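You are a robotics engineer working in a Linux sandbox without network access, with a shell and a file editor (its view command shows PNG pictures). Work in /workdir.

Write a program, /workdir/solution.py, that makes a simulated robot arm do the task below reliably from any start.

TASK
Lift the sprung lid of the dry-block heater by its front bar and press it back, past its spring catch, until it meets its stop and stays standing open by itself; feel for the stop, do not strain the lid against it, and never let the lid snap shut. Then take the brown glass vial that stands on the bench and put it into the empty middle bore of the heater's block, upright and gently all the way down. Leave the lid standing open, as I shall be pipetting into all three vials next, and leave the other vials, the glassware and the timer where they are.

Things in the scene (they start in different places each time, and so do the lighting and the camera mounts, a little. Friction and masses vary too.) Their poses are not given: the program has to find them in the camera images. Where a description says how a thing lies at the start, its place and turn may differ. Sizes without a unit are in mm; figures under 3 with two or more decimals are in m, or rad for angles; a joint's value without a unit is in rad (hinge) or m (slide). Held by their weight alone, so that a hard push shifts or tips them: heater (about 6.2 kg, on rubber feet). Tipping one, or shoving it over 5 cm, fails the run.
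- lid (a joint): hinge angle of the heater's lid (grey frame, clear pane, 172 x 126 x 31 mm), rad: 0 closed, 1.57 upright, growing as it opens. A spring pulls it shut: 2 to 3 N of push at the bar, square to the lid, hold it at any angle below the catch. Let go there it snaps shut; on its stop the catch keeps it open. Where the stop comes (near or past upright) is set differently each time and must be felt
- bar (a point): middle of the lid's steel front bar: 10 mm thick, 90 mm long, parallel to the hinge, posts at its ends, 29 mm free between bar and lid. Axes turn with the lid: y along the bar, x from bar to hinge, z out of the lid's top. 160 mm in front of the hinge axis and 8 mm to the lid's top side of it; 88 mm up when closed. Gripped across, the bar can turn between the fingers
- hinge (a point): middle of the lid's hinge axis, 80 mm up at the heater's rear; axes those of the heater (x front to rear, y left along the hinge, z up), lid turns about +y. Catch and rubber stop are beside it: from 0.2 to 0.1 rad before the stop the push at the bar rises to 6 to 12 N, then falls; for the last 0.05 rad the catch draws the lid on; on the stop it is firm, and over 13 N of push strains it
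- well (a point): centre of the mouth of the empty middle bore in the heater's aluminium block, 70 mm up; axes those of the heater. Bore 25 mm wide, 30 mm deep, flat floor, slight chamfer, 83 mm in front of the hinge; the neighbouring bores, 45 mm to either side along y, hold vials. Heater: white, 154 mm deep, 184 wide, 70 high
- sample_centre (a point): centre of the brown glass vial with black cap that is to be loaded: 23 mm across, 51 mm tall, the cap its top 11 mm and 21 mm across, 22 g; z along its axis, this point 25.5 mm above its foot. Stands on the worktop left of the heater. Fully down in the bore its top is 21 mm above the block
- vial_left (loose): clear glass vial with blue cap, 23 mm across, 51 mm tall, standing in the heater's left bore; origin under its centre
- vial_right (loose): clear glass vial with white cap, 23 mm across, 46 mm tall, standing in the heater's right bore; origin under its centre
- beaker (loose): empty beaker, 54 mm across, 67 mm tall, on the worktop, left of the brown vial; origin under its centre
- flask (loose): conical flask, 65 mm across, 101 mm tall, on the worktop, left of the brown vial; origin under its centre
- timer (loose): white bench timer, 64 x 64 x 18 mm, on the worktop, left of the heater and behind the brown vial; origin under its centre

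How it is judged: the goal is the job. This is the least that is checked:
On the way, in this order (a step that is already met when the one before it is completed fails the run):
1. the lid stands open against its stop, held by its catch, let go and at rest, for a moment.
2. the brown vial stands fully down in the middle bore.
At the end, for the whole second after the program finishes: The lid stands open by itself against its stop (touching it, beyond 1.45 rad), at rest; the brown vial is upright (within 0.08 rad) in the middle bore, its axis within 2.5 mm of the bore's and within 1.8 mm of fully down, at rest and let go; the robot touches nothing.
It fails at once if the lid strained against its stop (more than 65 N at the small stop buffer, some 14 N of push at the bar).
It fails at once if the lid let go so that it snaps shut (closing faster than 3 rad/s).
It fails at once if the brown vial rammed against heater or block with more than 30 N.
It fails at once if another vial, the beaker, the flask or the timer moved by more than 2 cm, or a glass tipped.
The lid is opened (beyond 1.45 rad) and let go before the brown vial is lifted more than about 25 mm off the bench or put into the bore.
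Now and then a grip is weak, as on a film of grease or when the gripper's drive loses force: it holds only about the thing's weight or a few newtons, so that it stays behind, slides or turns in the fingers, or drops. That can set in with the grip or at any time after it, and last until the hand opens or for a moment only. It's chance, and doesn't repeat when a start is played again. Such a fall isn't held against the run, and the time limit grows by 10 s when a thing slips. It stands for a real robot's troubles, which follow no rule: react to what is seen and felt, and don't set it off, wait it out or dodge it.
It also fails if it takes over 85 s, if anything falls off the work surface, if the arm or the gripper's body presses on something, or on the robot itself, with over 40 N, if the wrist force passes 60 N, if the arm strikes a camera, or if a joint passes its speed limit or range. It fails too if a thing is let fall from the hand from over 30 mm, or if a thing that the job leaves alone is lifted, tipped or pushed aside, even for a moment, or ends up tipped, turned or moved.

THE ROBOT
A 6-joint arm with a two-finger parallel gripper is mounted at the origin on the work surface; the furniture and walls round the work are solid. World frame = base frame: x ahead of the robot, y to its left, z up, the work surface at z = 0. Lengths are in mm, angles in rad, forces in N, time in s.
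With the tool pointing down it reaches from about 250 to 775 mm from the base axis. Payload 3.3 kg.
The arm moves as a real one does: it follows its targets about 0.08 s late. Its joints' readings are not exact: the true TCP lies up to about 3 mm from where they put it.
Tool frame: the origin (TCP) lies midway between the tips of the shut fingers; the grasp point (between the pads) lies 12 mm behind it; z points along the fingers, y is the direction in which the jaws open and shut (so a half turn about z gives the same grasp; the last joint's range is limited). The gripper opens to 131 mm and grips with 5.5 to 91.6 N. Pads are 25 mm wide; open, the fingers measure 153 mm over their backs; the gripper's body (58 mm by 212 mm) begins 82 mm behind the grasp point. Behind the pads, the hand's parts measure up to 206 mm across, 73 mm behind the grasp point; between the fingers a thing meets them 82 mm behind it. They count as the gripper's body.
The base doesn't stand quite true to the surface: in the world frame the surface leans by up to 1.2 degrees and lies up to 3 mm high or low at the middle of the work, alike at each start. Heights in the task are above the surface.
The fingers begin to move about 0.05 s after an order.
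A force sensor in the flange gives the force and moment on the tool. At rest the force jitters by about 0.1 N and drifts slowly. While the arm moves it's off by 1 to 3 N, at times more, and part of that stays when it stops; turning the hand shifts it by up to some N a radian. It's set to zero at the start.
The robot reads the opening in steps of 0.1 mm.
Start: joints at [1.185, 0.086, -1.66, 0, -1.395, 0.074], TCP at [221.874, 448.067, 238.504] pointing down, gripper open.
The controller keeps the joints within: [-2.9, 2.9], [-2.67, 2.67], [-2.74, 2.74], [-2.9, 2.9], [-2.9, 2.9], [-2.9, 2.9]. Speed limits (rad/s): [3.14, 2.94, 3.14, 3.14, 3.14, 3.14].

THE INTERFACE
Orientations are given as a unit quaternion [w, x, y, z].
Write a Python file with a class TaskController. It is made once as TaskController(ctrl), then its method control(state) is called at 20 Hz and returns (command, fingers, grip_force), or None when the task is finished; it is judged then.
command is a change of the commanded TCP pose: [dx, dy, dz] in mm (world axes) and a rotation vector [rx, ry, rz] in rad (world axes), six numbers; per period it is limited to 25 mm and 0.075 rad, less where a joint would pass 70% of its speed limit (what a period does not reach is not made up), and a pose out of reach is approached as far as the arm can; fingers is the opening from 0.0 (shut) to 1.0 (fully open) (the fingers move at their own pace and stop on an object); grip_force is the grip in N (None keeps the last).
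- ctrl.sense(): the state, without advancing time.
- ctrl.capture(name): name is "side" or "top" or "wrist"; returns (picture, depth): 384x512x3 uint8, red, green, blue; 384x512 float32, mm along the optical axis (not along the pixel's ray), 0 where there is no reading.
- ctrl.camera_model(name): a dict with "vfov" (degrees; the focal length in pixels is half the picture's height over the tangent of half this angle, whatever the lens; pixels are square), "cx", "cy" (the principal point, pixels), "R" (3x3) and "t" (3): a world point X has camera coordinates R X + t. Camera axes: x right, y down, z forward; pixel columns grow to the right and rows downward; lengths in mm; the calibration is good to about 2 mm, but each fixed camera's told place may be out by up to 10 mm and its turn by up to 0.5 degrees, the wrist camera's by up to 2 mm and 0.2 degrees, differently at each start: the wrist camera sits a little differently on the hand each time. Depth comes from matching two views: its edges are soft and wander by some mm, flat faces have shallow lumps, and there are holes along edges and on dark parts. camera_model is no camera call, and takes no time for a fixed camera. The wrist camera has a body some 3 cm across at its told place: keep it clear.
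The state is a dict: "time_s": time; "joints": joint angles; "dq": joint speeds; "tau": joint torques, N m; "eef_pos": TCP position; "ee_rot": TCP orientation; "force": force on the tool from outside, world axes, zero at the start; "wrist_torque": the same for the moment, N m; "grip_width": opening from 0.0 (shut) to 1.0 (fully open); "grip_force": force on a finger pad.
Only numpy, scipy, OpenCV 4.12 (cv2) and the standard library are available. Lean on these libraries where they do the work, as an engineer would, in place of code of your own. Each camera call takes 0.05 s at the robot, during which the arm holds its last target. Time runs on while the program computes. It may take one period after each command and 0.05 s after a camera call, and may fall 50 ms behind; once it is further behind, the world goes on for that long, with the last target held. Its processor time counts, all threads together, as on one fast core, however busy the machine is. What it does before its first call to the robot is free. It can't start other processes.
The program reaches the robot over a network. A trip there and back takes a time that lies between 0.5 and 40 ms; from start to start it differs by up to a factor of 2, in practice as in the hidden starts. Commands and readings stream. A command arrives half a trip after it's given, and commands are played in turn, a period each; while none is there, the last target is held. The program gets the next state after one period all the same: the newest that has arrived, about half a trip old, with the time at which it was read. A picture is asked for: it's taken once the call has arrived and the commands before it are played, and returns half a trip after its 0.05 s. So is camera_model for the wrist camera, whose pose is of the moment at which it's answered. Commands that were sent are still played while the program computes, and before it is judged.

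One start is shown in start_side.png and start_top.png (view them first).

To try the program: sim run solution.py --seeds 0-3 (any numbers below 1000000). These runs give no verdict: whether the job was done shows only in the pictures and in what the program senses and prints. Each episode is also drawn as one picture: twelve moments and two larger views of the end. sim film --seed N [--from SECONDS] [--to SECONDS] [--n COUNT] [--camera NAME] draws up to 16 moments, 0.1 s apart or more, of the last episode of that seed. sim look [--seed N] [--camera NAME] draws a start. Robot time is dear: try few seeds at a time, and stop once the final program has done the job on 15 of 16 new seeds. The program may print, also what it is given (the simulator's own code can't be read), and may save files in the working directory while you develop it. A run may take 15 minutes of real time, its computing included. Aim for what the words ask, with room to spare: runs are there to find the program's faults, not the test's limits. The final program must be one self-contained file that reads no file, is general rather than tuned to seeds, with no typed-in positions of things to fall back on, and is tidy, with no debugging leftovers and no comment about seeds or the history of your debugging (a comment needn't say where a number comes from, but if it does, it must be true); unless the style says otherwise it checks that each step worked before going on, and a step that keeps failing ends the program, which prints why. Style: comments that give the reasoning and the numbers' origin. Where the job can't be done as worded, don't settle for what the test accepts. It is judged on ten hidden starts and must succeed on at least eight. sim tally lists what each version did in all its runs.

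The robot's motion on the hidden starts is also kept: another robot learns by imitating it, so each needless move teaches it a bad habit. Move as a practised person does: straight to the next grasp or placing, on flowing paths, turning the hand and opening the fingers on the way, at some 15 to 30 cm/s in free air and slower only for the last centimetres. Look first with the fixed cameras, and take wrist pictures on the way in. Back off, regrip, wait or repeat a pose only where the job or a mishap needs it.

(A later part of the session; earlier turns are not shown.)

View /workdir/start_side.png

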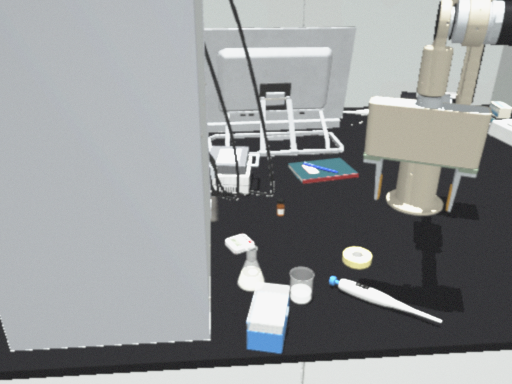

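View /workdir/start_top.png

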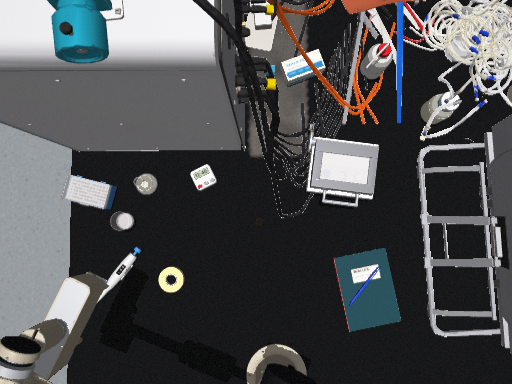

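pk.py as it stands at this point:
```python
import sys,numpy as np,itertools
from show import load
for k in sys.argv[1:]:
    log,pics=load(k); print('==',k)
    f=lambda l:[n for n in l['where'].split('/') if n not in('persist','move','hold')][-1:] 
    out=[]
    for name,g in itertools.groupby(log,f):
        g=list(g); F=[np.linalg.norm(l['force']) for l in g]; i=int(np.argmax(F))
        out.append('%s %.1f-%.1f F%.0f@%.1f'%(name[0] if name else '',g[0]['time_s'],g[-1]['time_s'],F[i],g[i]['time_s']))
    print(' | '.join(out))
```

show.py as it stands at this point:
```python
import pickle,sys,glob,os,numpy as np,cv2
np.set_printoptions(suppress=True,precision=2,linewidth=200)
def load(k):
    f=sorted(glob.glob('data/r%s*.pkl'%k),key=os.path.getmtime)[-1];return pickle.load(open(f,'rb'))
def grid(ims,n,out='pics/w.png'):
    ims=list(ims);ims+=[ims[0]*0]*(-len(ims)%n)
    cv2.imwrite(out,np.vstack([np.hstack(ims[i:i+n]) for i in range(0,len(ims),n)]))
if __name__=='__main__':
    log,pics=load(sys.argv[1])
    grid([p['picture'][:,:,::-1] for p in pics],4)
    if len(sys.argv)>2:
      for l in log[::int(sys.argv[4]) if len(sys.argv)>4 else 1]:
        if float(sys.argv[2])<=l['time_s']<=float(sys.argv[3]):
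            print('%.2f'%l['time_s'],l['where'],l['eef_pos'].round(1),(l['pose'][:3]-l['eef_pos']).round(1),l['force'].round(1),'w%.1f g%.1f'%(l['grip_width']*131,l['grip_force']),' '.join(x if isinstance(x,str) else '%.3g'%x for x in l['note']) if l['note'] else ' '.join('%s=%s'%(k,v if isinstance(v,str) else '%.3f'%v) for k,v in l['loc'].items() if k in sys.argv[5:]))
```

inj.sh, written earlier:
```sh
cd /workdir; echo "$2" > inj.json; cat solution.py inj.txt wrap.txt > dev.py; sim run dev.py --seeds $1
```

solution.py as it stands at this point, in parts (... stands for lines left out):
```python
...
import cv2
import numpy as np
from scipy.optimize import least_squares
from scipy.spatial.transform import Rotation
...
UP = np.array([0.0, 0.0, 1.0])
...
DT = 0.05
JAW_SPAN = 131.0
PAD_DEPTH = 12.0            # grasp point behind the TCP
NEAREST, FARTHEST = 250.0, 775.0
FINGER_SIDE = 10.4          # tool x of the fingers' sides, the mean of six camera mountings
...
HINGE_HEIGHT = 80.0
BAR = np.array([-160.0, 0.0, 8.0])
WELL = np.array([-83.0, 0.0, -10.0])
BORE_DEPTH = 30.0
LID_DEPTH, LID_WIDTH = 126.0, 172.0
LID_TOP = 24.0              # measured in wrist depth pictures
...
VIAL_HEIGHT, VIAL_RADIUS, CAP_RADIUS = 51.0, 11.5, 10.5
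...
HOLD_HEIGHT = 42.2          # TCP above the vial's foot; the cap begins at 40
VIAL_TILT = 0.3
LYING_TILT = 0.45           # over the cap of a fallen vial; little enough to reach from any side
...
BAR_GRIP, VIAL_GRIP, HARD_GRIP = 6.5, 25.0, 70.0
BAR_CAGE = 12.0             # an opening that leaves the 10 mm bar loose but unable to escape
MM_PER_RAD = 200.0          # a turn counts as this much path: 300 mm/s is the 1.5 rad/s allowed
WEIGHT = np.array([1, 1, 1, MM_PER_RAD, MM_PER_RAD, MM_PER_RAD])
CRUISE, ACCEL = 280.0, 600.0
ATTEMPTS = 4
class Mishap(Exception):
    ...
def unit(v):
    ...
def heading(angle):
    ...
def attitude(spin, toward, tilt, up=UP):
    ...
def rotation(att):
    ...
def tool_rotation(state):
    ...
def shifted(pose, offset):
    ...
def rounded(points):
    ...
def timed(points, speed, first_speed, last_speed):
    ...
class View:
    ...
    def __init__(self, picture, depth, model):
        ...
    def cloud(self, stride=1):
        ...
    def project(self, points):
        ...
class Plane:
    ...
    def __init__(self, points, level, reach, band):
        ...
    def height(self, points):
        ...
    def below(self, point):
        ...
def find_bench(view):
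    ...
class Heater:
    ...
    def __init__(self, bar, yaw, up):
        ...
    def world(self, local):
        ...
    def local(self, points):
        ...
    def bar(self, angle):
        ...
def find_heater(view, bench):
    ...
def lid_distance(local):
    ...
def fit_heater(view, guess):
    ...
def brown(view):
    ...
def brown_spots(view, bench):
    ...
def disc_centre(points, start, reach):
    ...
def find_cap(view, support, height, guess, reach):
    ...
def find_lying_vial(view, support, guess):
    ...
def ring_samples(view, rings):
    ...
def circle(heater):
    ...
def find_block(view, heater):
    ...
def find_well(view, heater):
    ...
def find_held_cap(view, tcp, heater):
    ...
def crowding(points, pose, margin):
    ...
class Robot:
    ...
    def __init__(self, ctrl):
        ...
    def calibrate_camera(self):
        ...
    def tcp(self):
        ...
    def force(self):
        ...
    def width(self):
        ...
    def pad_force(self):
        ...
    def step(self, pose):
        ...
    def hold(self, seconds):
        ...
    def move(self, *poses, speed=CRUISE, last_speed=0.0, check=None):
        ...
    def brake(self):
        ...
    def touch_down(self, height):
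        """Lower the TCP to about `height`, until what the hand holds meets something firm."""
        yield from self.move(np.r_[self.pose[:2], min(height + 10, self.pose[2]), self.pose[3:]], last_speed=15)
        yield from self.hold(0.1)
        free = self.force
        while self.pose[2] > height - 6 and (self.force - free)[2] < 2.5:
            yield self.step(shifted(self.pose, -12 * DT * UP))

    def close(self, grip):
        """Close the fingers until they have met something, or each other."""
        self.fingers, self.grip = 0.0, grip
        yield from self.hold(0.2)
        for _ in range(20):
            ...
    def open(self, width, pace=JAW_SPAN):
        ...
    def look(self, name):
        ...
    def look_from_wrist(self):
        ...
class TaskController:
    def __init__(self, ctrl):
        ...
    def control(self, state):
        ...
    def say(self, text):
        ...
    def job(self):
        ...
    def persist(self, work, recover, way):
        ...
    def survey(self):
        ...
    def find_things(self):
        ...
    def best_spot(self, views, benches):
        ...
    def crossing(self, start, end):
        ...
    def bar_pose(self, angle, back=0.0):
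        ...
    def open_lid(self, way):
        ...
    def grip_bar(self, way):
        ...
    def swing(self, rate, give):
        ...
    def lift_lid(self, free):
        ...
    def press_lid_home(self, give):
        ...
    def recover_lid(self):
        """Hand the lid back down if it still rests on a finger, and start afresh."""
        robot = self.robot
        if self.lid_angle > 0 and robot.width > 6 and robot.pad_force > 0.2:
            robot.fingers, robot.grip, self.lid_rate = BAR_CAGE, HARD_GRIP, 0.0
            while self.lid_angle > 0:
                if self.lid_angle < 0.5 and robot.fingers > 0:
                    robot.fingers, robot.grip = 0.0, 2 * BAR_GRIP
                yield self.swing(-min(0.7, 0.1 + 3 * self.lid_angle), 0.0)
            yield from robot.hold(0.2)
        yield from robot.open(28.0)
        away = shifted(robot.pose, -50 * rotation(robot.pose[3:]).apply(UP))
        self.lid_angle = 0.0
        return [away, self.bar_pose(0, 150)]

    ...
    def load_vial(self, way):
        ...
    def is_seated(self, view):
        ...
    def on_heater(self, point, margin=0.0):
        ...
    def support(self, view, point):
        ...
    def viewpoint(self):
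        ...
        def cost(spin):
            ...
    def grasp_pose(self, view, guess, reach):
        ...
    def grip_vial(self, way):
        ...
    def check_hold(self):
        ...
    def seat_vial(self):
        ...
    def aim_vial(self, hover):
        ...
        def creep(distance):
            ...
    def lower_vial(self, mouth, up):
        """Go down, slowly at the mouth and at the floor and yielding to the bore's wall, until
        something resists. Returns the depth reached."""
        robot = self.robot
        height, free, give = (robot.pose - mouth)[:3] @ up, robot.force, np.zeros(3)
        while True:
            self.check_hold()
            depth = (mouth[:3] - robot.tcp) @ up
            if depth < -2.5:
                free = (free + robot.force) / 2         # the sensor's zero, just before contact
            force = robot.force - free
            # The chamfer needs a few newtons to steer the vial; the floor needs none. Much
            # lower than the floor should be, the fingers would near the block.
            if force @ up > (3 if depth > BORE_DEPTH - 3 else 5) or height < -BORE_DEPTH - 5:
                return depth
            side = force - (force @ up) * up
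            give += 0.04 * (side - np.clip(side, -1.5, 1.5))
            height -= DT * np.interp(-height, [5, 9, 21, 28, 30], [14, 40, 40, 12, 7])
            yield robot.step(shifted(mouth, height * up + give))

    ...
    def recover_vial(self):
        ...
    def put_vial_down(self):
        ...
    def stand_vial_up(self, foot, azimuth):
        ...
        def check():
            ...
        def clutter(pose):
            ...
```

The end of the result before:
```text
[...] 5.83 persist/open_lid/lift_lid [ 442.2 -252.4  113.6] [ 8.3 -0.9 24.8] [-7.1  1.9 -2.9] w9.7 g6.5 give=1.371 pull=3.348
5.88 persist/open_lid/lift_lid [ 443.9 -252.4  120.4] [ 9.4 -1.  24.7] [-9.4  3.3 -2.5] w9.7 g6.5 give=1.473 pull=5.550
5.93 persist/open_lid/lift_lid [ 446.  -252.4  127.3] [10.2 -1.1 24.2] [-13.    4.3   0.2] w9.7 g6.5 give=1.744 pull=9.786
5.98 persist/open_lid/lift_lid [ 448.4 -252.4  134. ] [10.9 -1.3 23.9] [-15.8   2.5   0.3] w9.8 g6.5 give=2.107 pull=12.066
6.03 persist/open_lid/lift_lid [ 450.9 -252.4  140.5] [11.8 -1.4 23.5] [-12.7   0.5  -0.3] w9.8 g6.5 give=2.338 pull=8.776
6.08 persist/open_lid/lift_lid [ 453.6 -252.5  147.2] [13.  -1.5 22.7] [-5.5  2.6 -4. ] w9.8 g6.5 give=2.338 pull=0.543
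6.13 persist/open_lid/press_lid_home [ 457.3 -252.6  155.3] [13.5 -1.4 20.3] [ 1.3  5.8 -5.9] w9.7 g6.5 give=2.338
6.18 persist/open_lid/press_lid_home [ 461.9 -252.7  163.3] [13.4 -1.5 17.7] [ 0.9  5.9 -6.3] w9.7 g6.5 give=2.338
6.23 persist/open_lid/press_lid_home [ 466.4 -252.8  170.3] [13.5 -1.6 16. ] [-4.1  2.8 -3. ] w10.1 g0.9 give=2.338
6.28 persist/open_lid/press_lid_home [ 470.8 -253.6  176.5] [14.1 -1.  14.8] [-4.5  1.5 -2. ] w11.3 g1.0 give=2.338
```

```bash
cd /workdir && sed -i "s/fire('w',3)/fire('w',8)/" inj.txt && sh inj.sh 107 '{"weak":-40,"offset":[3.0,0.3,0]}'; python3 pk.py ''; python3 show.py ''
```

```text
seed 107: ran (47.29 s, 0.05 s of it while the program computed)
  peaks (forces smoothed over 0.04 s; joint_speed as a share of its limit): {'wrist_N': 15.4, 'joint_speed': 0.37}
  printed:
      9.6 s  lid on its stop at 1.89 rad, after a catch of 8 N
     16.0 s  mishap: the grip on the vial slackened
     18.4 s  mishap: the vial met something 0.1 mm down
     21.1 s  mishap: the vial met something 0.2 mm down
     23.8 s  mishap: the vial met something -0.0 mm down
     26.6 s  mishap: the vial met something 0.1 mm down
     29.3 s  mishap: the vial met something -0.1 mm down
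     29.6 s  mishap: the vial does not go into the bore
     40.8 s  mishap: the vial met something 0.2 mm down
     42.1 s  mishap: the vial has swung by 0.03 rad in the fingers
     44.8 s  vial on the bore's floor, 29.3 mm down
     46.0 s  done: the lid stands open and the vial is seated
    saved r66186_23124
seed 107 drawn, picture: /workdir/pics/film_24_107.png
1 run
== 
grip_bar 0.0-4.6 F5@2.2 | close 4.7-4.9 F11@4.9 | lift_lid 5.0-5.8 F13@5.6 | press_lid_home 5.8-9.6 F15@8.6 | open 9.6-10.0 F9@9.7 | open_lid 10.0-10.1 F4@10.1 | grip_vial 10.1-14.5 F4@11.7 | close 14.5-14.8 F2@14.6 | seat_vial 14.8-16.6 F4@16.2 | aim_vial 16.6-16.9 F2@16.8 | seat_vial 17.0-17.8 F2@17.2 | lower_vial 17.8-18.4 F2@17.9 | seat_vial 18.4-19.3 F14@18.5 | aim_vial 19.4-19.7 F2@19.4 | seat_vial 19.7-20.5 F3@20.0 | lower_vial 20.5-21.1 F2@20.6 | seat_vial 21.1-22.0 F12@21.2 | aim_vial 22.0-22.3 F2@22.1 | seat_vial 22.4-23.2 F3@22.6 | lower_vial 23.2-23.8 F2@23.6 | seat_vial 23.8-24.7 F16@23.9 | aim_vial 24.8-25.1 F2@24.9 | seat_vial 25.1-25.9 F2@25.4 | lower_vial 26.0-26.5 F2@26.2 | seat_vial 26.6-27.5 F15@26.7 | aim_vial 27.5-27.8 F2@27.6 | seat_vial 27.9-28.7 F3@28.1 | lower_vial 28.7-29.3 F2@28.7 | seat_vial 29.3-29.6 F16@29.4 | brake 29.6-29.9 F3@29.6 | put_vial_down 30.0-31.3 F3@30.9 | touch_down 31.3-33.3 F3@31.7 | open 33.4-33.7 F17@33.5 | recover_vial 33.8-35.0 F3@34.6 | grip_vial 35.1-36.9 F3@35.6 | close 36.9-37.2 F2@37.1 | seat_vial 37.2-39.0 F4@37.5 | aim_vial 39.0-39.3 F2@39.0 | seat_vial 39.4-40.2 F3@39.6 | lower_vial 40.2-40.8 F2@40.7 | seat_vial 40.8-41.7 F13@41.0 | aim_vial 41.8-42.1 F2@41.8 | seat_vial 42.1-42.9 F3@42.3 | lower_vial 42.9-44.7 F4@44.7 | open 44.8-44.9 F12@44.8 | load_vial 45.0-45.8 F3@45.3 |  45.9-45.9 F1@45.9
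```

```bash
cd /workdir && python3 - <<'EOF'
s=open('solution.py').read()
def rep(a,b,n=1):
    global s
    assert s.count(a)==n,(a,s.count(a))
    s=s.replace(a,b)
rep("""            yield self.step(shifted(self.pose, -12 * DT * UP))
""","""            yield self.step(shifted(self.pose, -12 * DT * UP))
        yield self.ease_off()

    def ease_off(self):
        \"\"\"On the way down the target runs some 3 mm ahead; taking it back stops a press growing.\"\"\"
        return self.step(np.r_[self.pose[:2], max(self.pose[2], self.tcp[2]), self.pose[3:]])
""")
rep("""or height < -BORE_DEPTH - 5:
                return depth
""","""or height < -BORE_DEPTH - 5:
                yield robot.ease_off()
                return depth
""")
open('solution.py','w').write(s)
t=open('inj.txt').read().replace("ro.tcp[1]<c['weak'] and","ro.tcp[2]>c['weak'] and")
open('inj.txt','w').write(t)
EOF
sh inj.sh 108 '{"weak":70,"drop":0}'; python3 pk.py ''; python3 show.py ''
```

```text
seed 108: ran (55.66 s, 0.11 s of it while the program computed)
  peaks (forces smoothed over 0.04 s; joint_speed as a share of its limit): {'wrist_N': 15.7, 'joint_speed': 0.56}
  printed:
      9.2 s  lid on its stop at 1.72 rad, after a catch of 10 N
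     15.1 s  mishap: the grip on the vial slackened
     15.2 s  mishap: the grip on the vial stays weak
     22.0 s  mishap: the grip on the vial slackened
     22.1 s  mishap: the grip on the vial stays weak
     29.5 s  mishap: the grip on the vial slackened
     29.5 s  mishap: the vial is not between the fingers
     42.4 s  stood the fallen vial up
     53.1 s  vial on the bore's floor, 29.4 mm down
     54.3 s  done: the lid stands open and the vial is seated
    saved r51325_23222
seed 108 drawn, picture: /workdir/pics/film_25_108.png
1 run
== 
grip_bar 0.0-4.7 F4@3.1 | close 4.7-5.0 F12@4.9 | lift_lid 5.0-5.8 F14@5.8 | press_lid_home 5.9-9.1 F15@5.9 | open 9.2-9.5 F6@9.2 | open_lid 9.6-9.6 F2@9.6 | grip_vial 9.7-14.2 F5@11.9 | close 14.3-14.5 F2@14.5 | seat_vial 14.6-15.2 F4@15.2 | brake 15.2-15.5 F3@15.5 | put_vial_down 15.6-15.6 F3@15.6 | touch_down 15.7-17.6 F12@17.6 | open 17.7-18.0 F15@17.7 | recover_vial 18.0-19.3 F5@18.5 | grip_vial 19.3-21.1 F3@20.3 | close 21.2-21.4 F2@21.4 | seat_vial 21.5-22.1 F3@21.9 | brake 22.1-22.4 F3@22.3 | put_vial_down 22.5-22.5 F2@22.5 | touch_down 22.6-24.4 F3@24.4 | open 24.5-24.8 F15@24.5 | recover_vial 24.9-26.1 F3@25.1 | grip_vial 26.1-28.0 F3@27.0 | close 28.0-28.3 F2@28.1 | seat_vial 28.3-29.5 F4@29.3 | brake 29.5-29.8 F4@29.8 | open 29.9-30.4 F2@30.1 | recover_vial 30.5-33.5 F4@31.0 | stand_vial_up 33.6-35.5 F3@34.8 | close 35.5-35.8 F2@35.7 | stand_vial_up 35.8-40.0 F7@35.9 | touch_down 40.1-42.0 F3@40.1 | open 42.0-42.4 F2@42.0 | stand_vial_up 42.4-45.8 F4@44.7 | grip_vial 45.8-47.5 F3@46.1 | close 47.6-47.8 F2@47.7 | seat_vial 47.9-50.0 F3@49.1 | aim_vial 50.0-50.3 F1@50.1 | seat_vial 50.4-51.1 F3@50.8 | lower_vial 51.1-53.0 F5@53.0 | open 53.1-53.2 F7@53.1 | load_vial 53.3-54.1 F5@53.8 |  54.2-54.2 F2@54.2
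```

View /workdir/pics/film_25_108.png

```bash
cd /workdir && python3 show.py '' 41.4 42.5 2; sim tally | tail -4
```

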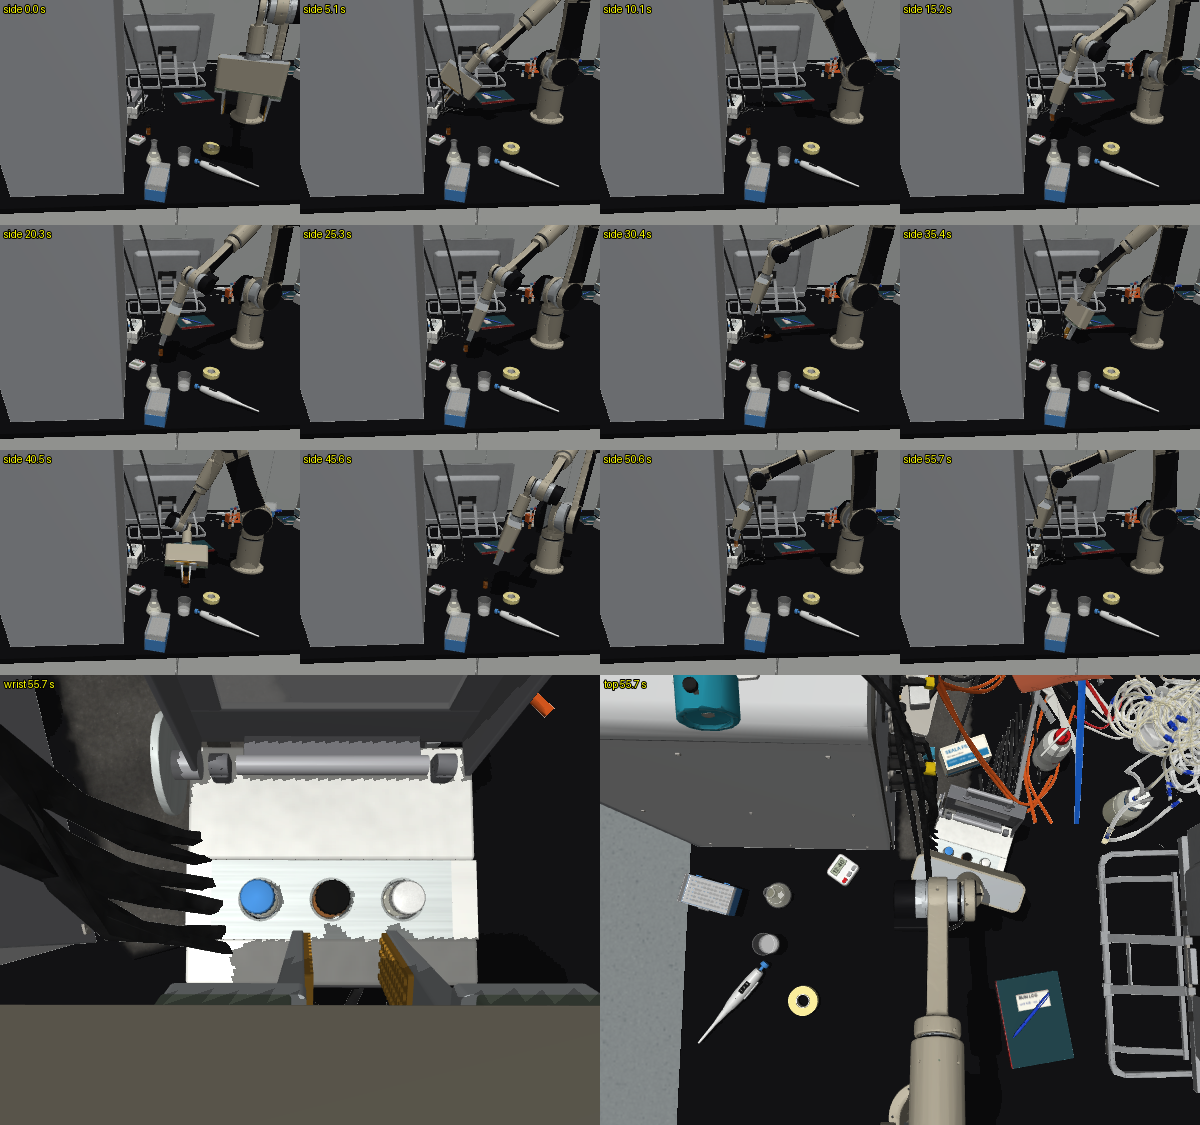

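```text
41.45 persist/recover_vial/stand_vial_up/touch_down [368.7 201.6  28.4] [-0.1 -0.2 -2.2] [-0.1 -1.8 -1. ] w22.5 g24.9 
41.55 persist/recover_vial/stand_vial_up/touch_down [368.7 201.6  27.2] [-0.1 -0.2 -2.2] [-0.4 -1.4 -0.6] w22.5 g24.9 
41.65 persist/recover_vial/stand_vial_up/touch_down [368.7 201.6  26. ] [-0.1 -0.2 -2.2] [-0.2 -1.8 -0.8] w22.5 g24.9 
41.75 persist/recover_vial/stand_vial_up/touch_down [368.7 201.6  24.8] [-0.1 -0.2 -2.2] [ 0.  -1.7 -1.4] w22.5 g24.9 
41.85 persist/recover_vial/stand_vial_up/touch_down [368.7 201.6  23.6] [-0.1 -0.2 -2.2] [-0.3 -1.8 -1.5] w22.5 g24.9 
41.95 persist/recover_vial/stand_vial_up/touch_down [368.7 201.6  22.4] [-0.1 -0.2  0. ] [ 0.2 -1.5 -1. ] w22.5 g24.9 
42.05 persist/recover_vial/stand_vial_up/open/hold [368.6 201.6  21.5] [-0.1 -0.2  1. ] [-0.2 -1.3 -1.9] w22.5 g24.9 
42.15 persist/recover_vial/stand_vial_up/open/hold [368.7 201.6  21.5] [-0.1 -0.2  0.9] [ 0.4 -1.3 -0.7] w26.3 g0.0 
42.25 persist/recover_vial/stand_vial_up/open/hold [368.7 201.6  21.5] [-0.1 -0.2  0.9] [ 0.3 -1.5 -0.9] w33.8 g0.0 
42.35 persist/recover_vial/stand_vial_up/open/hold [369.  201.5  21.9] [-0.4 -0.1  0.5] [-0.1 -1.6 -1.3] w41.5 g0.0 
42.45 persist/recover_vial/stand_vial_up/move [369.4 201.3  22.3] [-1.3 -2.8  1.5] [-0.3 -1.4 -0.6] w44.5 g0.0 
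version 13, dev.py: 4 runs, on seeds 103-106; peak wrist force 16 N, highest fall 0 mm, largest shift of a thing to be left alone 0 mm
version 14, dev.py: 1 runs, on seeds 107; peak wrist force 15 N, highest fall 0 mm, largest shift of a thing to be left alone 0 mm
version 15, dev.py: 1 runs, on seeds 108; peak wrist force 16 N, highest fall 62 mm, largest shift of a thing to be left alone 0 mm
The program as it stands hasn't run.
```

```bash
cd /workdir && python3 - <<'EOF'
s=open('solution.py').read()
def rep(a,b,n=1):
    global s
    assert s.count(a)==n,(a,s.count(a))
    s=s.replace(a,b)
rep("while self.pose[2] > height - 6 and","while self.pose[2] > height - 12 and")
rep('''        """Hand the lid back down if it still rests on a finger, and start afresh."""
        robot = self.robot
        if self.lid_angle > 0 and robot.width > 6 and robot.pad_force > 0.2:
''','''        """Hand the lid back down if the bar is still between the fingers, and start afresh."""
        robot = self.robot
        if self.lid_angle > 0 and robot.pad_force < 0.2:
            yield from robot.close(BAR_GRIP)            # it may be standing there on the catch
        if self.lid_angle > 0 and robot.width > 6:
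''')
open('solution.py','w').write(s)
EOF
sed -n '/^# -.* the job/,$p' solution.py
```

```text
# ---------------------------------------------------------------- the job

class TaskController:
    def __init__(self, ctrl):
        self.robot = Robot(ctrl)
        self.script = self.job()
        self.lid_angle = 0.0

    def control(self, state):
        robot = self.robot
        robot.state = state
        try:
            return next(self.script), robot.fingers / JAW_SPAN, robot.grip
        except StopIteration:
            self.say("done: the lid stands open and the vial is seated")
        except Mishap as reason:
            self.say(f"giving up: {reason}")
        return None

    def say(self, text):
        print(f"{self.robot.state['time_s']:5.1f} s  {text}")

    def job(self):
        self.survey()
        # Swing round the base rather than cut the chord, which would fold the elbow up.
        end = self.bar_pose(0, 180)
        middle = (self.robot.pose + end) / 2
        middle[:2] = unit(middle[:2]) * 380
        way = yield from self.persist(self.open_lid, self.recover_lid, [middle, end])
        yield from self.persist(self.load_vial, self.recover_vial, way)

    def persist(self, work, recover, way):
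        """Do a piece of work that starts by sweeping along `way`. After a mishap, `recover`
        restores order and gives the way in for the next try."""
        for attempt in range(ATTEMPTS):
            try:
                if attempt:
                    yield from self.robot.brake()
                    way = yield from recover()
                return (yield from work(way))
            except Mishap as mishap:
                if attempt == ATTEMPTS - 1:
                    raise
                self.say(f"mishap: {mishap}")

    def survey(self):
        """Depth noise differs from picture to picture, so a failed look is worth repeating."""
        for _ in range(ATTEMPTS - 1):
            try:
                return self.find_things()
            except Mishap as mishap:
                self.say(f"mishap: {mishap}")
        return self.find_things()

    def find_things(self):
        """Find heater, vial and obstacles with the fixed cameras, before moving."""
        robot = self.robot
        robot.calibrate_camera()
        views = robot.look("top"), robot.look("side")
        benches = [find_bench(view) for view in views]
        self.heater = find_heater(views[0], benches[0])
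        self.vial = self.best_spot(views, benches)

        # Whatever stands on or hangs over the bench, with z as the height above it.
        clouds = [np.c_[view.cloud()[:, :2], bench.height(view.cloud())] for view, bench in zip(views, benches)]
        points = np.vstack(clouds)
        self.things = points[(points[:, 2] > 9) & (points[:, 2] < 400) & (np.hypot(*points[:, :2].T) < FARTHEST)]
        # Cables hang between heater and vial. The hand crosses in a lane in front of them.
        x, y, z = self.things.T
        hanging = np.sort(x[(z > 130) & (x > robot.tcp[0] + 130) & (y > self.heater.hinge[1]) & (y < self.vial[1] + 100)])
        self.lane = hanging[1] - 45 if len(hanging) > 1 else FARTHEST

    def best_spot(self, views, benches):
        spots = [spot for view, bench in zip(views, benches) for spot in brown_spots(view, bench)]
        if not spots:
            raise Mishap("no camera shows the brown vial")
        return max(spots, key=lambda spot: spot[0])[1] * [1, 1, 0]

    def crossing(self, start, end):
        """Two poses between `start` and `end` that keep to the lane."""
        poses = [start + share * (end - start) for share in (0.25, 0.75)]
        return [np.r_[min(pose[0], self.lane), pose[1:]] for pose in poses]

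    # ---- the lid

    def bar_pose(self, angle, back=0.0):
        """The jaws across the bar, `back` mm short of it, with the camera on the side away from
        the cables. The hand starts leaning, so that one finger is under the bar, and rights
        itself as the lid rises, so that this finger presses it through the catch squarely."""
        heater = self.heater
        att = attitude(heater.yaw - np.pi / 2, heater.yaw, np.interp(angle, [0.4, 1.25], [0.6, 0.15]), heater.up)
        return np.r_[heater.bar(angle) + (PAD_DEPTH - back) * rotation(att).apply(UP), att]

    def open_lid(self, way):
        robot = self.robot
        free = yield from self.grip_bar(way)
        give = yield from self.lift_lid(free)
        yield from self.press_lid_home(give)

        # The lid is springy on its stop: open gradually, and check that it stays behind.
        yield from robot.open(28.0, pace=2.5)
        yield from robot.hold(0.1)
        if robot.pad_force > 0.3:
            raise Mishap("the lid does not stay open by itself")
        heater = self.heater
        front = np.r_[heater.world([-170, 0, 180]), attitude(heater.yaw - 0.4, heater.yaw, VIAL_TILT)]
        return [self.bar_pose(self.lid_angle, 50), front]

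    def grip_bar(self, way):
        """Returns the wrist's reading with the hand still free."""
        robot = self.robot
        robot.fingers, robot.grip = 28.0, VIAL_GRIP     # the rear finger then fits behind the bar
        yield from robot.move(*way, self.bar_pose(0, 120), speed=320, last_speed=100)
        view, _ = robot.look_from_wrist()
        yield from robot.move(self.bar_pose(0, 110), speed=100, last_speed=100)
        self.heater = fit_heater(view, self.heater)
        yield from robot.move(self.bar_pose(0, 60), self.bar_pose(0), speed=150)
        yield from robot.hold(DT)
        free = robot.force
        yield from robot.close(BAR_GRIP)
        if not 7 < robot.width < 14:
            raise Mishap(f"the fingers closed to {robot.width:.1f} mm, not on the bar")
        return free

    def swing(self, rate, give):
        """One period along the bar's arc, at a rate that tends to `rate` (rad/s)."""
        self.lid_rate += np.clip(rate - self.lid_rate, -0.2, 0.1)
        self.lid_angle += self.lid_rate * DT
        radial = unit(self.heater.bar(self.lid_angle) - self.heater.hinge)
        return self.robot.step(shifted(self.bar_pose(self.lid_angle), give * radial))

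    def lift_lid(self, free):
        """Lift with the bar clamped, until it rests on the lower finger without friction's help.
        Returns how far the hand has given way along the radius, to spare the hinge."""
        robot, give, self.lid_rate = self.robot, 0.0, 0.0
        while self.lid_angle < 0.55:
            if robot.width < 6 or robot.width > 18:
                raise Mishap("the bar slipped in the fingers")
            if robot.pad_force < BAR_GRIP / 2:          # a slack clamp: carry the bar as on a ramp
                robot.fingers, robot.grip = BAR_CAGE - 1, HARD_GRIP
            pull = (robot.force - free) @ unit(self.heater.bar(self.lid_angle) - self.heater.hinge)
            give = np.clip(give + 0.04 * (pull - np.clip(pull, -3, 3)), -2.5, 2.5)
            yield self.swing(0.9, give)
        return give

    def press_lid_home(self, give):
        """Push through the catch with the bar loose between the pads. One pad then bears the
        whole push and reads it without the wrist sensor's drift: some 2 N for the spring,
        6 to 12 N on the catch, nothing once the catch draws the lid on, then the stop."""
        robot, heater = self.robot, self.heater
        robot.fingers = BAR_CAGE
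        peak, slack = 0.0, 0
        while slack == 0 or peak < 4:
            push = 2 * robot.pad_force if robot.width > BAR_CAGE - 1 else 2.0
            if robot.width > BAR_CAGE - 1:
                robot.grip = HARD_GRIP                  # now only holds the fingers in place
            if self.lid_angle > 1.2:                    # a stop past 1.45 has its catch past 1.25
                peak = max(peak, push)
            slack = slack + 1 if push < max(0.4, 0.2 * peak) else 0
            if slack > 5 or robot.width > BAR_CAGE + 6:
                raise Mishap("the bar slipped in the fingers")
            if push > 15 or self.lid_angle > 2.3:
                raise Mishap("the lid does not pass its catch")
            yield self.swing(np.interp(self.lid_angle, [0.95, 1.25], [0.9, 0.28]), give)

        # The stop is about 0.1 rad on. Friction in the catch takes up to 2 N on the way and the
        # stop rises by 0.85 N/mm, so 4 N is surely the stop; the arm's lag adds about 1.5 N.
        # The wrist tells a push from the drawn lid's pull on the other finger.
        tangent = unit(np.cross(heater.y, heater.bar(self.lid_angle) - heater.hinge))
        passed, free = self.lid_angle, robot.force
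        while True:
            push = 2 * robot.pad_force
            if push < 0.3:
                free = robot.force
            if (free - robot.force) @ tangent < 0.5:
                push = 0.0
            if push > 4:
                break
            if self.lid_angle > passed + 0.25 or robot.width > BAR_CAGE + 6:
                raise Mishap("the lid's stop cannot be felt")
            yield self.swing(0.1 if push < 2 else 0.05, give)
        self.say(f"lid on its stop at {self.lid_angle:.2f} rad, after a catch of {peak:.0f} N")

    def recover_lid(self):
        """Hand the lid back down if the bar is still between the fingers, and start afresh."""
        robot = self.robot
        if self.lid_angle > 0 and robot.pad_force < 0.2:
            yield from robot.close(BAR_GRIP)            # it may be standing there on the catch
        if self.lid_angle > 0 and robot.width > 6:
            robot.fingers, robot.grip, self.lid_rate = BAR_CAGE, HARD_GRIP, 0.0
            while self.lid_angle > 0:
                if self.lid_angle < 0.5 and robot.fingers > 0:
                    robot.fingers, robot.grip = 0.0, 2 * BAR_GRIP
                yield self.swing(-min(0.7, 0.1 + 3 * self.lid_angle), 0.0)
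            yield from robot.hold(0.2)
        yield from robot.open(28.0)
        away = shifted(robot.pose, -50 * rotation(robot.pose[3:]).apply(UP))
        self.lid_angle = 0.0
        return [away, self.bar_pose(0, 150)]

    # ---- the vial

    def load_vial(self, way):
        if way is None:                                 # it fell into the bore and is seated
            return
        yield from self.grip_vial(way)
        yield from self.seat_vial()

        robot, heater = self.robot, self.heater
        self.vial = robot.tcp * [1, 1, 0]
        yield from robot.open(31.0)                     # leaves 7 mm to the neighbouring caps
        above = shifted(robot.pose, 30 * UP)
        yield from robot.move(above, shifted(above, 35 * UP - 30 * heater.x), speed=180)
        if not self.is_seated(robot.look_from_wrist()[0]):
            raise Mishap("the vial is not down in the bore")

    def is_seated(self, view):
        block, well = find_block(view, self.heater), self.heater.world(WELL)
        cap = find_cap(view, block, VIAL_HEIGHT - BORE_DEPTH, well, 22)
        return cap is not None and abs(block.height(cap) - VIAL_HEIGHT + BORE_DEPTH) < 1.5

    def on_heater(self, point, margin=0.0):
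        """Whether the point is over the housing: 154 by 184 mm, its front 140 mm before the hinge."""
        x, y, _ = self.heater.local(point)
        return abs(x + 63) < 77 + margin and abs(y) < 92 + margin

    def support(self, view, point):
        return find_block(view, self.heater) if self.on_heater(point) else find_bench(view)

    def viewpoint(self):
        """Where the wrist camera has the vial in plain view, 45 mm ahead of the fingers. The hand
        is turned as it will be at the heater, unless its body would come near something."""
        near = self.things[np.linalg.norm(self.things[:, :2] - self.vial[:2], axis=1) < 200]
        floor = self.heater.world(WELL)[2] if self.on_heater(self.vial) else 0.0

        def cost(spin):
            pose = np.r_[self.vial[:2], floor + HOLD_HEIGHT, attitude(spin, spin, VIAL_TILT)]
            return crowding(near, pose, 20) + 40 * abs(spin - self.heater.yaw)

        spin = self.heater.yaw if floor else min(np.r_[self.heater.yaw, np.linspace(-0.4, 0.4, 9)], key=cost)
        return np.r_[self.vial[:2] - 45 * heading(spin)[:2], floor + 140, attitude(spin, spin, VIAL_TILT)]

    def grasp_pose(self, view, guess, reach):
        support = self.support(view, guess)
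        cap = find_cap(view, support, VIAL_HEIGHT, guess, reach)
        if cap is None:
            raise Mishap("the wrist camera does not see the vial standing there")
        spin = self.robot.pose[3]
        return np.r_[cap - (VIAL_HEIGHT - HOLD_HEIGHT) * support.up, attitude(spin, spin, VIAL_TILT, support.up)]

    def grip_vial(self, way):
        robot, over = self.robot, self.viewpoint()
        start, high = ([robot.pose] + way)[-1], shifted(over, 40 * UP)
        if np.linalg.norm(start[:2] - over[:2]) > 120:
            way = way + self.crossing(start, high) + [high]
        yield from robot.move(*way, over, last_speed=60)
        robot.fingers, robot.grip = 42.0, VIAL_GRIP
        view, _ = robot.look_from_wrist()
        yield from robot.move(shifted(over, -6 * UP), speed=60, last_speed=60)
        grasp = self.grasp_pose(view, self.vial, 40)

        # A finger that arrives early tips the vial, and the grip would keep it tipped, so a
        # second picture from close by centres the jaws.
        yield from robot.move(shifted(grasp, 50 * UP), shifted(grasp, 14 * UP), speed=170, last_speed=25)
        yield from robot.move(shifted(grasp, 11 * UP), speed=25, last_speed=25)
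        view, _ = robot.look_from_wrist()
        yield from robot.move(shifted(grasp, 10 * UP), speed=25, last_speed=25)
        grasp = self.grasp_pose(view, grasp[:3], 20)
        self.vial = grasp[:3] * [1, 1, 0]
        yield from robot.move(grasp, speed=60)
        yield from robot.hold(0.1)
        yield from robot.close(VIAL_GRIP)
        self.grasp, self.swung, self.weak_periods = grasp, 0.0, 0
        self.check_hold()

    def check_hold(self):
        """A slack grip is tightened. If that has not helped by the time the order has taken
        effect, the vial has to be put down, unless the bore is the nearest place for it."""
        robot = self.robot
        if not 17 < robot.width < 26:
            raise Mishap("the vial is not between the fingers")
        self.weak_periods = self.weak_periods + 1 if robot.pad_force < VIAL_GRIP / 2 else 0
        if self.weak_periods and robot.grip < HARD_GRIP:
            robot.grip = HARD_GRIP
            self.say("mishap: the grip on the vial slackened")
        if self.weak_periods > 3 and np.linalg.norm((robot.tcp - self.heater.world(WELL))[:2]) > 110:
            raise Mishap("the grip on the vial stays weak")

    def seat_vial(self):
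        """Carry the vial in from the front and lower it to the bore's floor. If it lands on the
        rim it is lifted, looked at again in case it has slipped, and tried a little to one side."""
        robot, heater = self.robot, self.heater
        hover = np.r_[heater.world(WELL + [-42, 0, HOLD_HEIGHT + 28]),
                      attitude(heater.yaw, heater.yaw, VIAL_TILT, heater.up)]
        lifted, front = shifted(robot.pose, 70 * UP), shifted(hover, -60 * heater.x + 15 * UP)
        way = [lifted] if self.on_heater(robot.tcp) else [lifted, *self.crossing(lifted, front), front]
        for offset in ([0, 0], [-1.5, 0], [1.5, 0], [0, -1.5], [0, 1.5]):
            yield from robot.move(*way, hover, last_speed=20, check=self.check_hold)
            mouth, up = yield from self.aim_vial(hover)
            mouth = shifted(mouth, offset @ heater.axes[:2])
            yield from robot.move(shifted(mouth, 24 * up), shifted(mouth, 6 * up),
                                  speed=80, last_speed=14, check=self.check_hold)
            depth = yield from self.lower_vial(mouth, up)
            if depth > BORE_DEPTH - 3:
                self.say(f"vial on the bore's floor, {depth:.1f} mm down")
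                return
            self.say(f"mishap: the vial met something {depth:.1f} mm down")
            yield from robot.move(shifted(mouth, 20 * up), speed=100, last_speed=60, check=self.check_hold)
            way = [shifted(mouth, 30 * up)]
        raise Mishap("the vial does not go into the bore")

    def aim_vial(self, hover):
        """One picture shows both bore and held cap, so camera and joint errors cancel. Returns
        the hand's pose with the vial upright and its foot in the mouth, and the bore's axis."""
        robot, heater = self.robot, self.heater

        def creep(distance):
            """Keeps the hand going while the picture is taken and worked on."""
            return robot.move(shifted(hover, distance * heater.x), speed=20, last_speed=20, check=self.check_hold)

        yield from creep(3)
        view, tcp = robot.look_from_wrist()
        yield from creep(4)
        well, up = find_well(view, heater)
        yield from creep(5)
        cap, self.swung = find_held_cap(view, tcp, heater)
        if self.swung:
            self.say(f"mishap: the vial has swung by {self.swung:.2f} rad in the fingers")
        if not -0.3 < self.swung < 0.22:                # righting it would bring the camera to the lid
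            raise Mishap("the vial hangs too crooked to be loaded")
        to_cap = Rotation.from_rotvec(self.swung * heater.y).apply(cap - tcp)
        att = attitude(heater.yaw, heater.yaw, VIAL_TILT - self.swung, heater.up)
        return np.r_[well + VIAL_HEIGHT * up - to_cap, att], up

    def lower_vial(self, mouth, up):
        """Go down, slowly at the mouth and at the floor and yielding to the bore's wall, until
        something resists. Returns the depth reached."""
        robot = self.robot
        height, free, give = (robot.pose - mouth)[:3] @ up, robot.force, np.zeros(3)
        while True:
            self.check_hold()
            depth = (mouth[:3] - robot.tcp) @ up
            if depth < -2.5:
                free = (free + robot.force) / 2         # the sensor's zero, just before contact
            force = robot.force - free
            # The chamfer needs a few newtons to steer the vial; the floor needs none. Much
            # lower than the floor should be, the fingers would near the block.
            if force @ up > (3 if depth > BORE_DEPTH - 3 else 5) or height < -BORE_DEPTH - 5:
                yield robot.ease_off()
                return depth
            side = force - (force @ up) * up
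            give += 0.04 * (side - np.clip(side, -1.5, 1.5))
            height -= DT * np.interp(-height, [5, 9, 21, 28, 30], [14, 40, 40, 12, 7])
            yield robot.step(shifted(mouth, height * up + give))

    # ---- mishaps with the vial

    def recover_vial(self):
        """Put the vial down if it is still in the hand, find it, and stand it up if it lies."""
        robot = self.robot
        if robot.fingers == 0 and robot.width > 17:
            yield from self.put_vial_down()
        elif robot.fingers == 0 and np.linalg.norm(robot.tcp[:2] - self.vial[:2]) > 60:
            self.vial = robot.tcp * [1, 1, 0]           # lost on the way: look for it here first
        yield from robot.open(31.0 if self.on_heater(robot.tcp) else 42.0, pace=4.0)

        clear = shifted(robot.pose, -45 * rotation(robot.pose[3:]).apply(UP))
        yield from robot.move(clear, self.viewpoint())
        for _ in range(5):
            yield from robot.hold(0.2)
            view, _ = robot.look_from_wrist()
            if self.on_heater(self.vial) and self.is_seated(view):
                return None
            support = self.support(view, self.vial)
            cap = find_cap(view, support, VIAL_HEIGHT, self.vial, 40)
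            if cap is not None:
                self.vial = cap * [1, 1, 0]
                return []
            lying = find_lying_vial(view, support, self.vial)
            if lying is not None:
                yield from robot.hold(0.3)
                again = find_lying_vial(robot.look_from_wrist()[0], support, lying[0])
                if again is not None and np.linalg.norm(again[0] - lying[0]) < 2:
                    return (yield from self.stand_vial_up(*again))
                self.vial = (again or lying)[0] * [1, 1, 0]     # still rolling: follow it
            else:
                views = view, robot.look("side"), robot.look("top")
                self.vial = self.best_spot(views, [find_bench(view) for view in views])
            over = self.viewpoint()
            high = np.r_[robot.pose[:2], max(robot.pose[2], over[2]), robot.pose[3:]]
            yield from robot.move(high, *self.crossing(high, np.r_[over[:2], high[2], over[3:]]), over)
        raise Mishap("the vial cannot be found at rest")

    def put_vial_down(self):
        """Stand the vial on the nearest free spot of the bench, which may be where it came from."""
        robot, here = self.robot, self.robot.pose
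        low = self.things[self.things[:, 2] < 120, :2]
        spots = [here[:2] + r * heading(a)[:2] for r in (0, 40, 80, 120, 160) for a in np.arange(8) * np.pi / 4]
        spots = [spot for spot in spots if 330 < np.linalg.norm(spot) < self.lane + 50
                 and np.sum(np.linalg.norm(low - spot, axis=1) < 60) < 30]
        if not self.on_heater(self.grasp[:3]) or not spots:
            spots.append(self.grasp[:2])
        spot = min(spots, key=lambda spot: np.linalg.norm(spot - here[:2]))
        att = attitude(here[3], here[3], VIAL_TILT - np.clip(self.swung, -0.4, 0.4), self.heater.up)
        above = np.r_[spot, max(here[2], self.grasp[2] + 10), att]
        if self.on_heater(here[:3], 15):                # clear the vials in the block first
            above[2] = self.heater.world(WELL)[2] + HOLD_HEIGHT + 30
            yield from robot.move(np.r_[here[:2], above[2], here[3:]], above, speed=200)
        else:
            yield from robot.move(above, speed=200)
        yield from robot.touch_down(self.grasp[2] if self.on_heater(above[:3]) else min(self.grasp[2], HOLD_HEIGHT + 8))
        self.vial = above[:3] * [1, 1, 0]

    def stand_vial_up(self, foot, azimuth):
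        """Take the lying vial across its body with the hand leaning over the cap, swing the hand
        through a quarter turn, and stand the vial on a free part of the bench."""
        robot, hold = self.robot, 27.0
        final_tilt = np.pi / 2 - LYING_TILT

        # The jaws fit two ways round. With the camera on the foot's side the last joint ends in
        # mid-range, but cannot start there if the cap points away from the base.
        bearing = np.arctan2(foot[1], foot[0])
        azimuth = bearing + (azimuth - bearing + 1.0) % (2 * np.pi) - 1.0
        flip = np.pi * (azimuth - bearing > 1.0)
        att = attitude(azimuth - flip, azimuth, -LYING_TILT)
        grasp = np.r_[foot + hold * heading(azimuth) - 3.5 * UP, att]   # the pads' low corner clears the bench
        robot.fingers, robot.grip = 42.0, VIAL_GRIP
        yield from robot.move(shifted(grasp, 110 * UP), shifted(grasp, 50 * UP), grasp, speed=200)
        yield from robot.hold(0.1)
        yield from robot.close(VIAL_GRIP)

        def check():
            if not 17 < robot.width < 26:
                raise Mishap("the vial is not between the fingers")

        def clutter(pose):
            return crowding(self.things, pose, 15) + np.sum(np.linalg.norm(self.things - pose[:3], axis=1) < 70)

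        # Pointing across the line from the base keeps the elbow and the wrist in their ranges.
        across = 0.9
        place = min((np.r_[radius * heading(b) + hold * UP, attitude(b + across - flip, b + across, final_tilt)]
                     for radius in (420, 460) for b in np.linspace(0.2, 0.7, 6)), key=clutter)
        lifted = shifted(grasp, 130 * UP)
        upright = np.r_[place[:2], lifted[2], place[3:]]
        yield from robot.move(lifted, np.r_[(lifted + 3 * upright)[:3] / 4, (3 * lifted + upright)[3:] / 4], upright,
                              shifted(place, 30 * UP), speed=170, last_speed=60, check=check)
        yield from robot.touch_down(place[2])
        yield from robot.open(45.0, pace=4.0)
        self.vial = place[:3] * [1, 1, 0]
        self.say("stood the fallen vial up")
        clear = shifted(robot.pose, -45 * rotation(place[3:]).apply(UP))
        yield from robot.move(clear, shifted(clear, 110 * UP), self.viewpoint(), speed=170)
        return []
```

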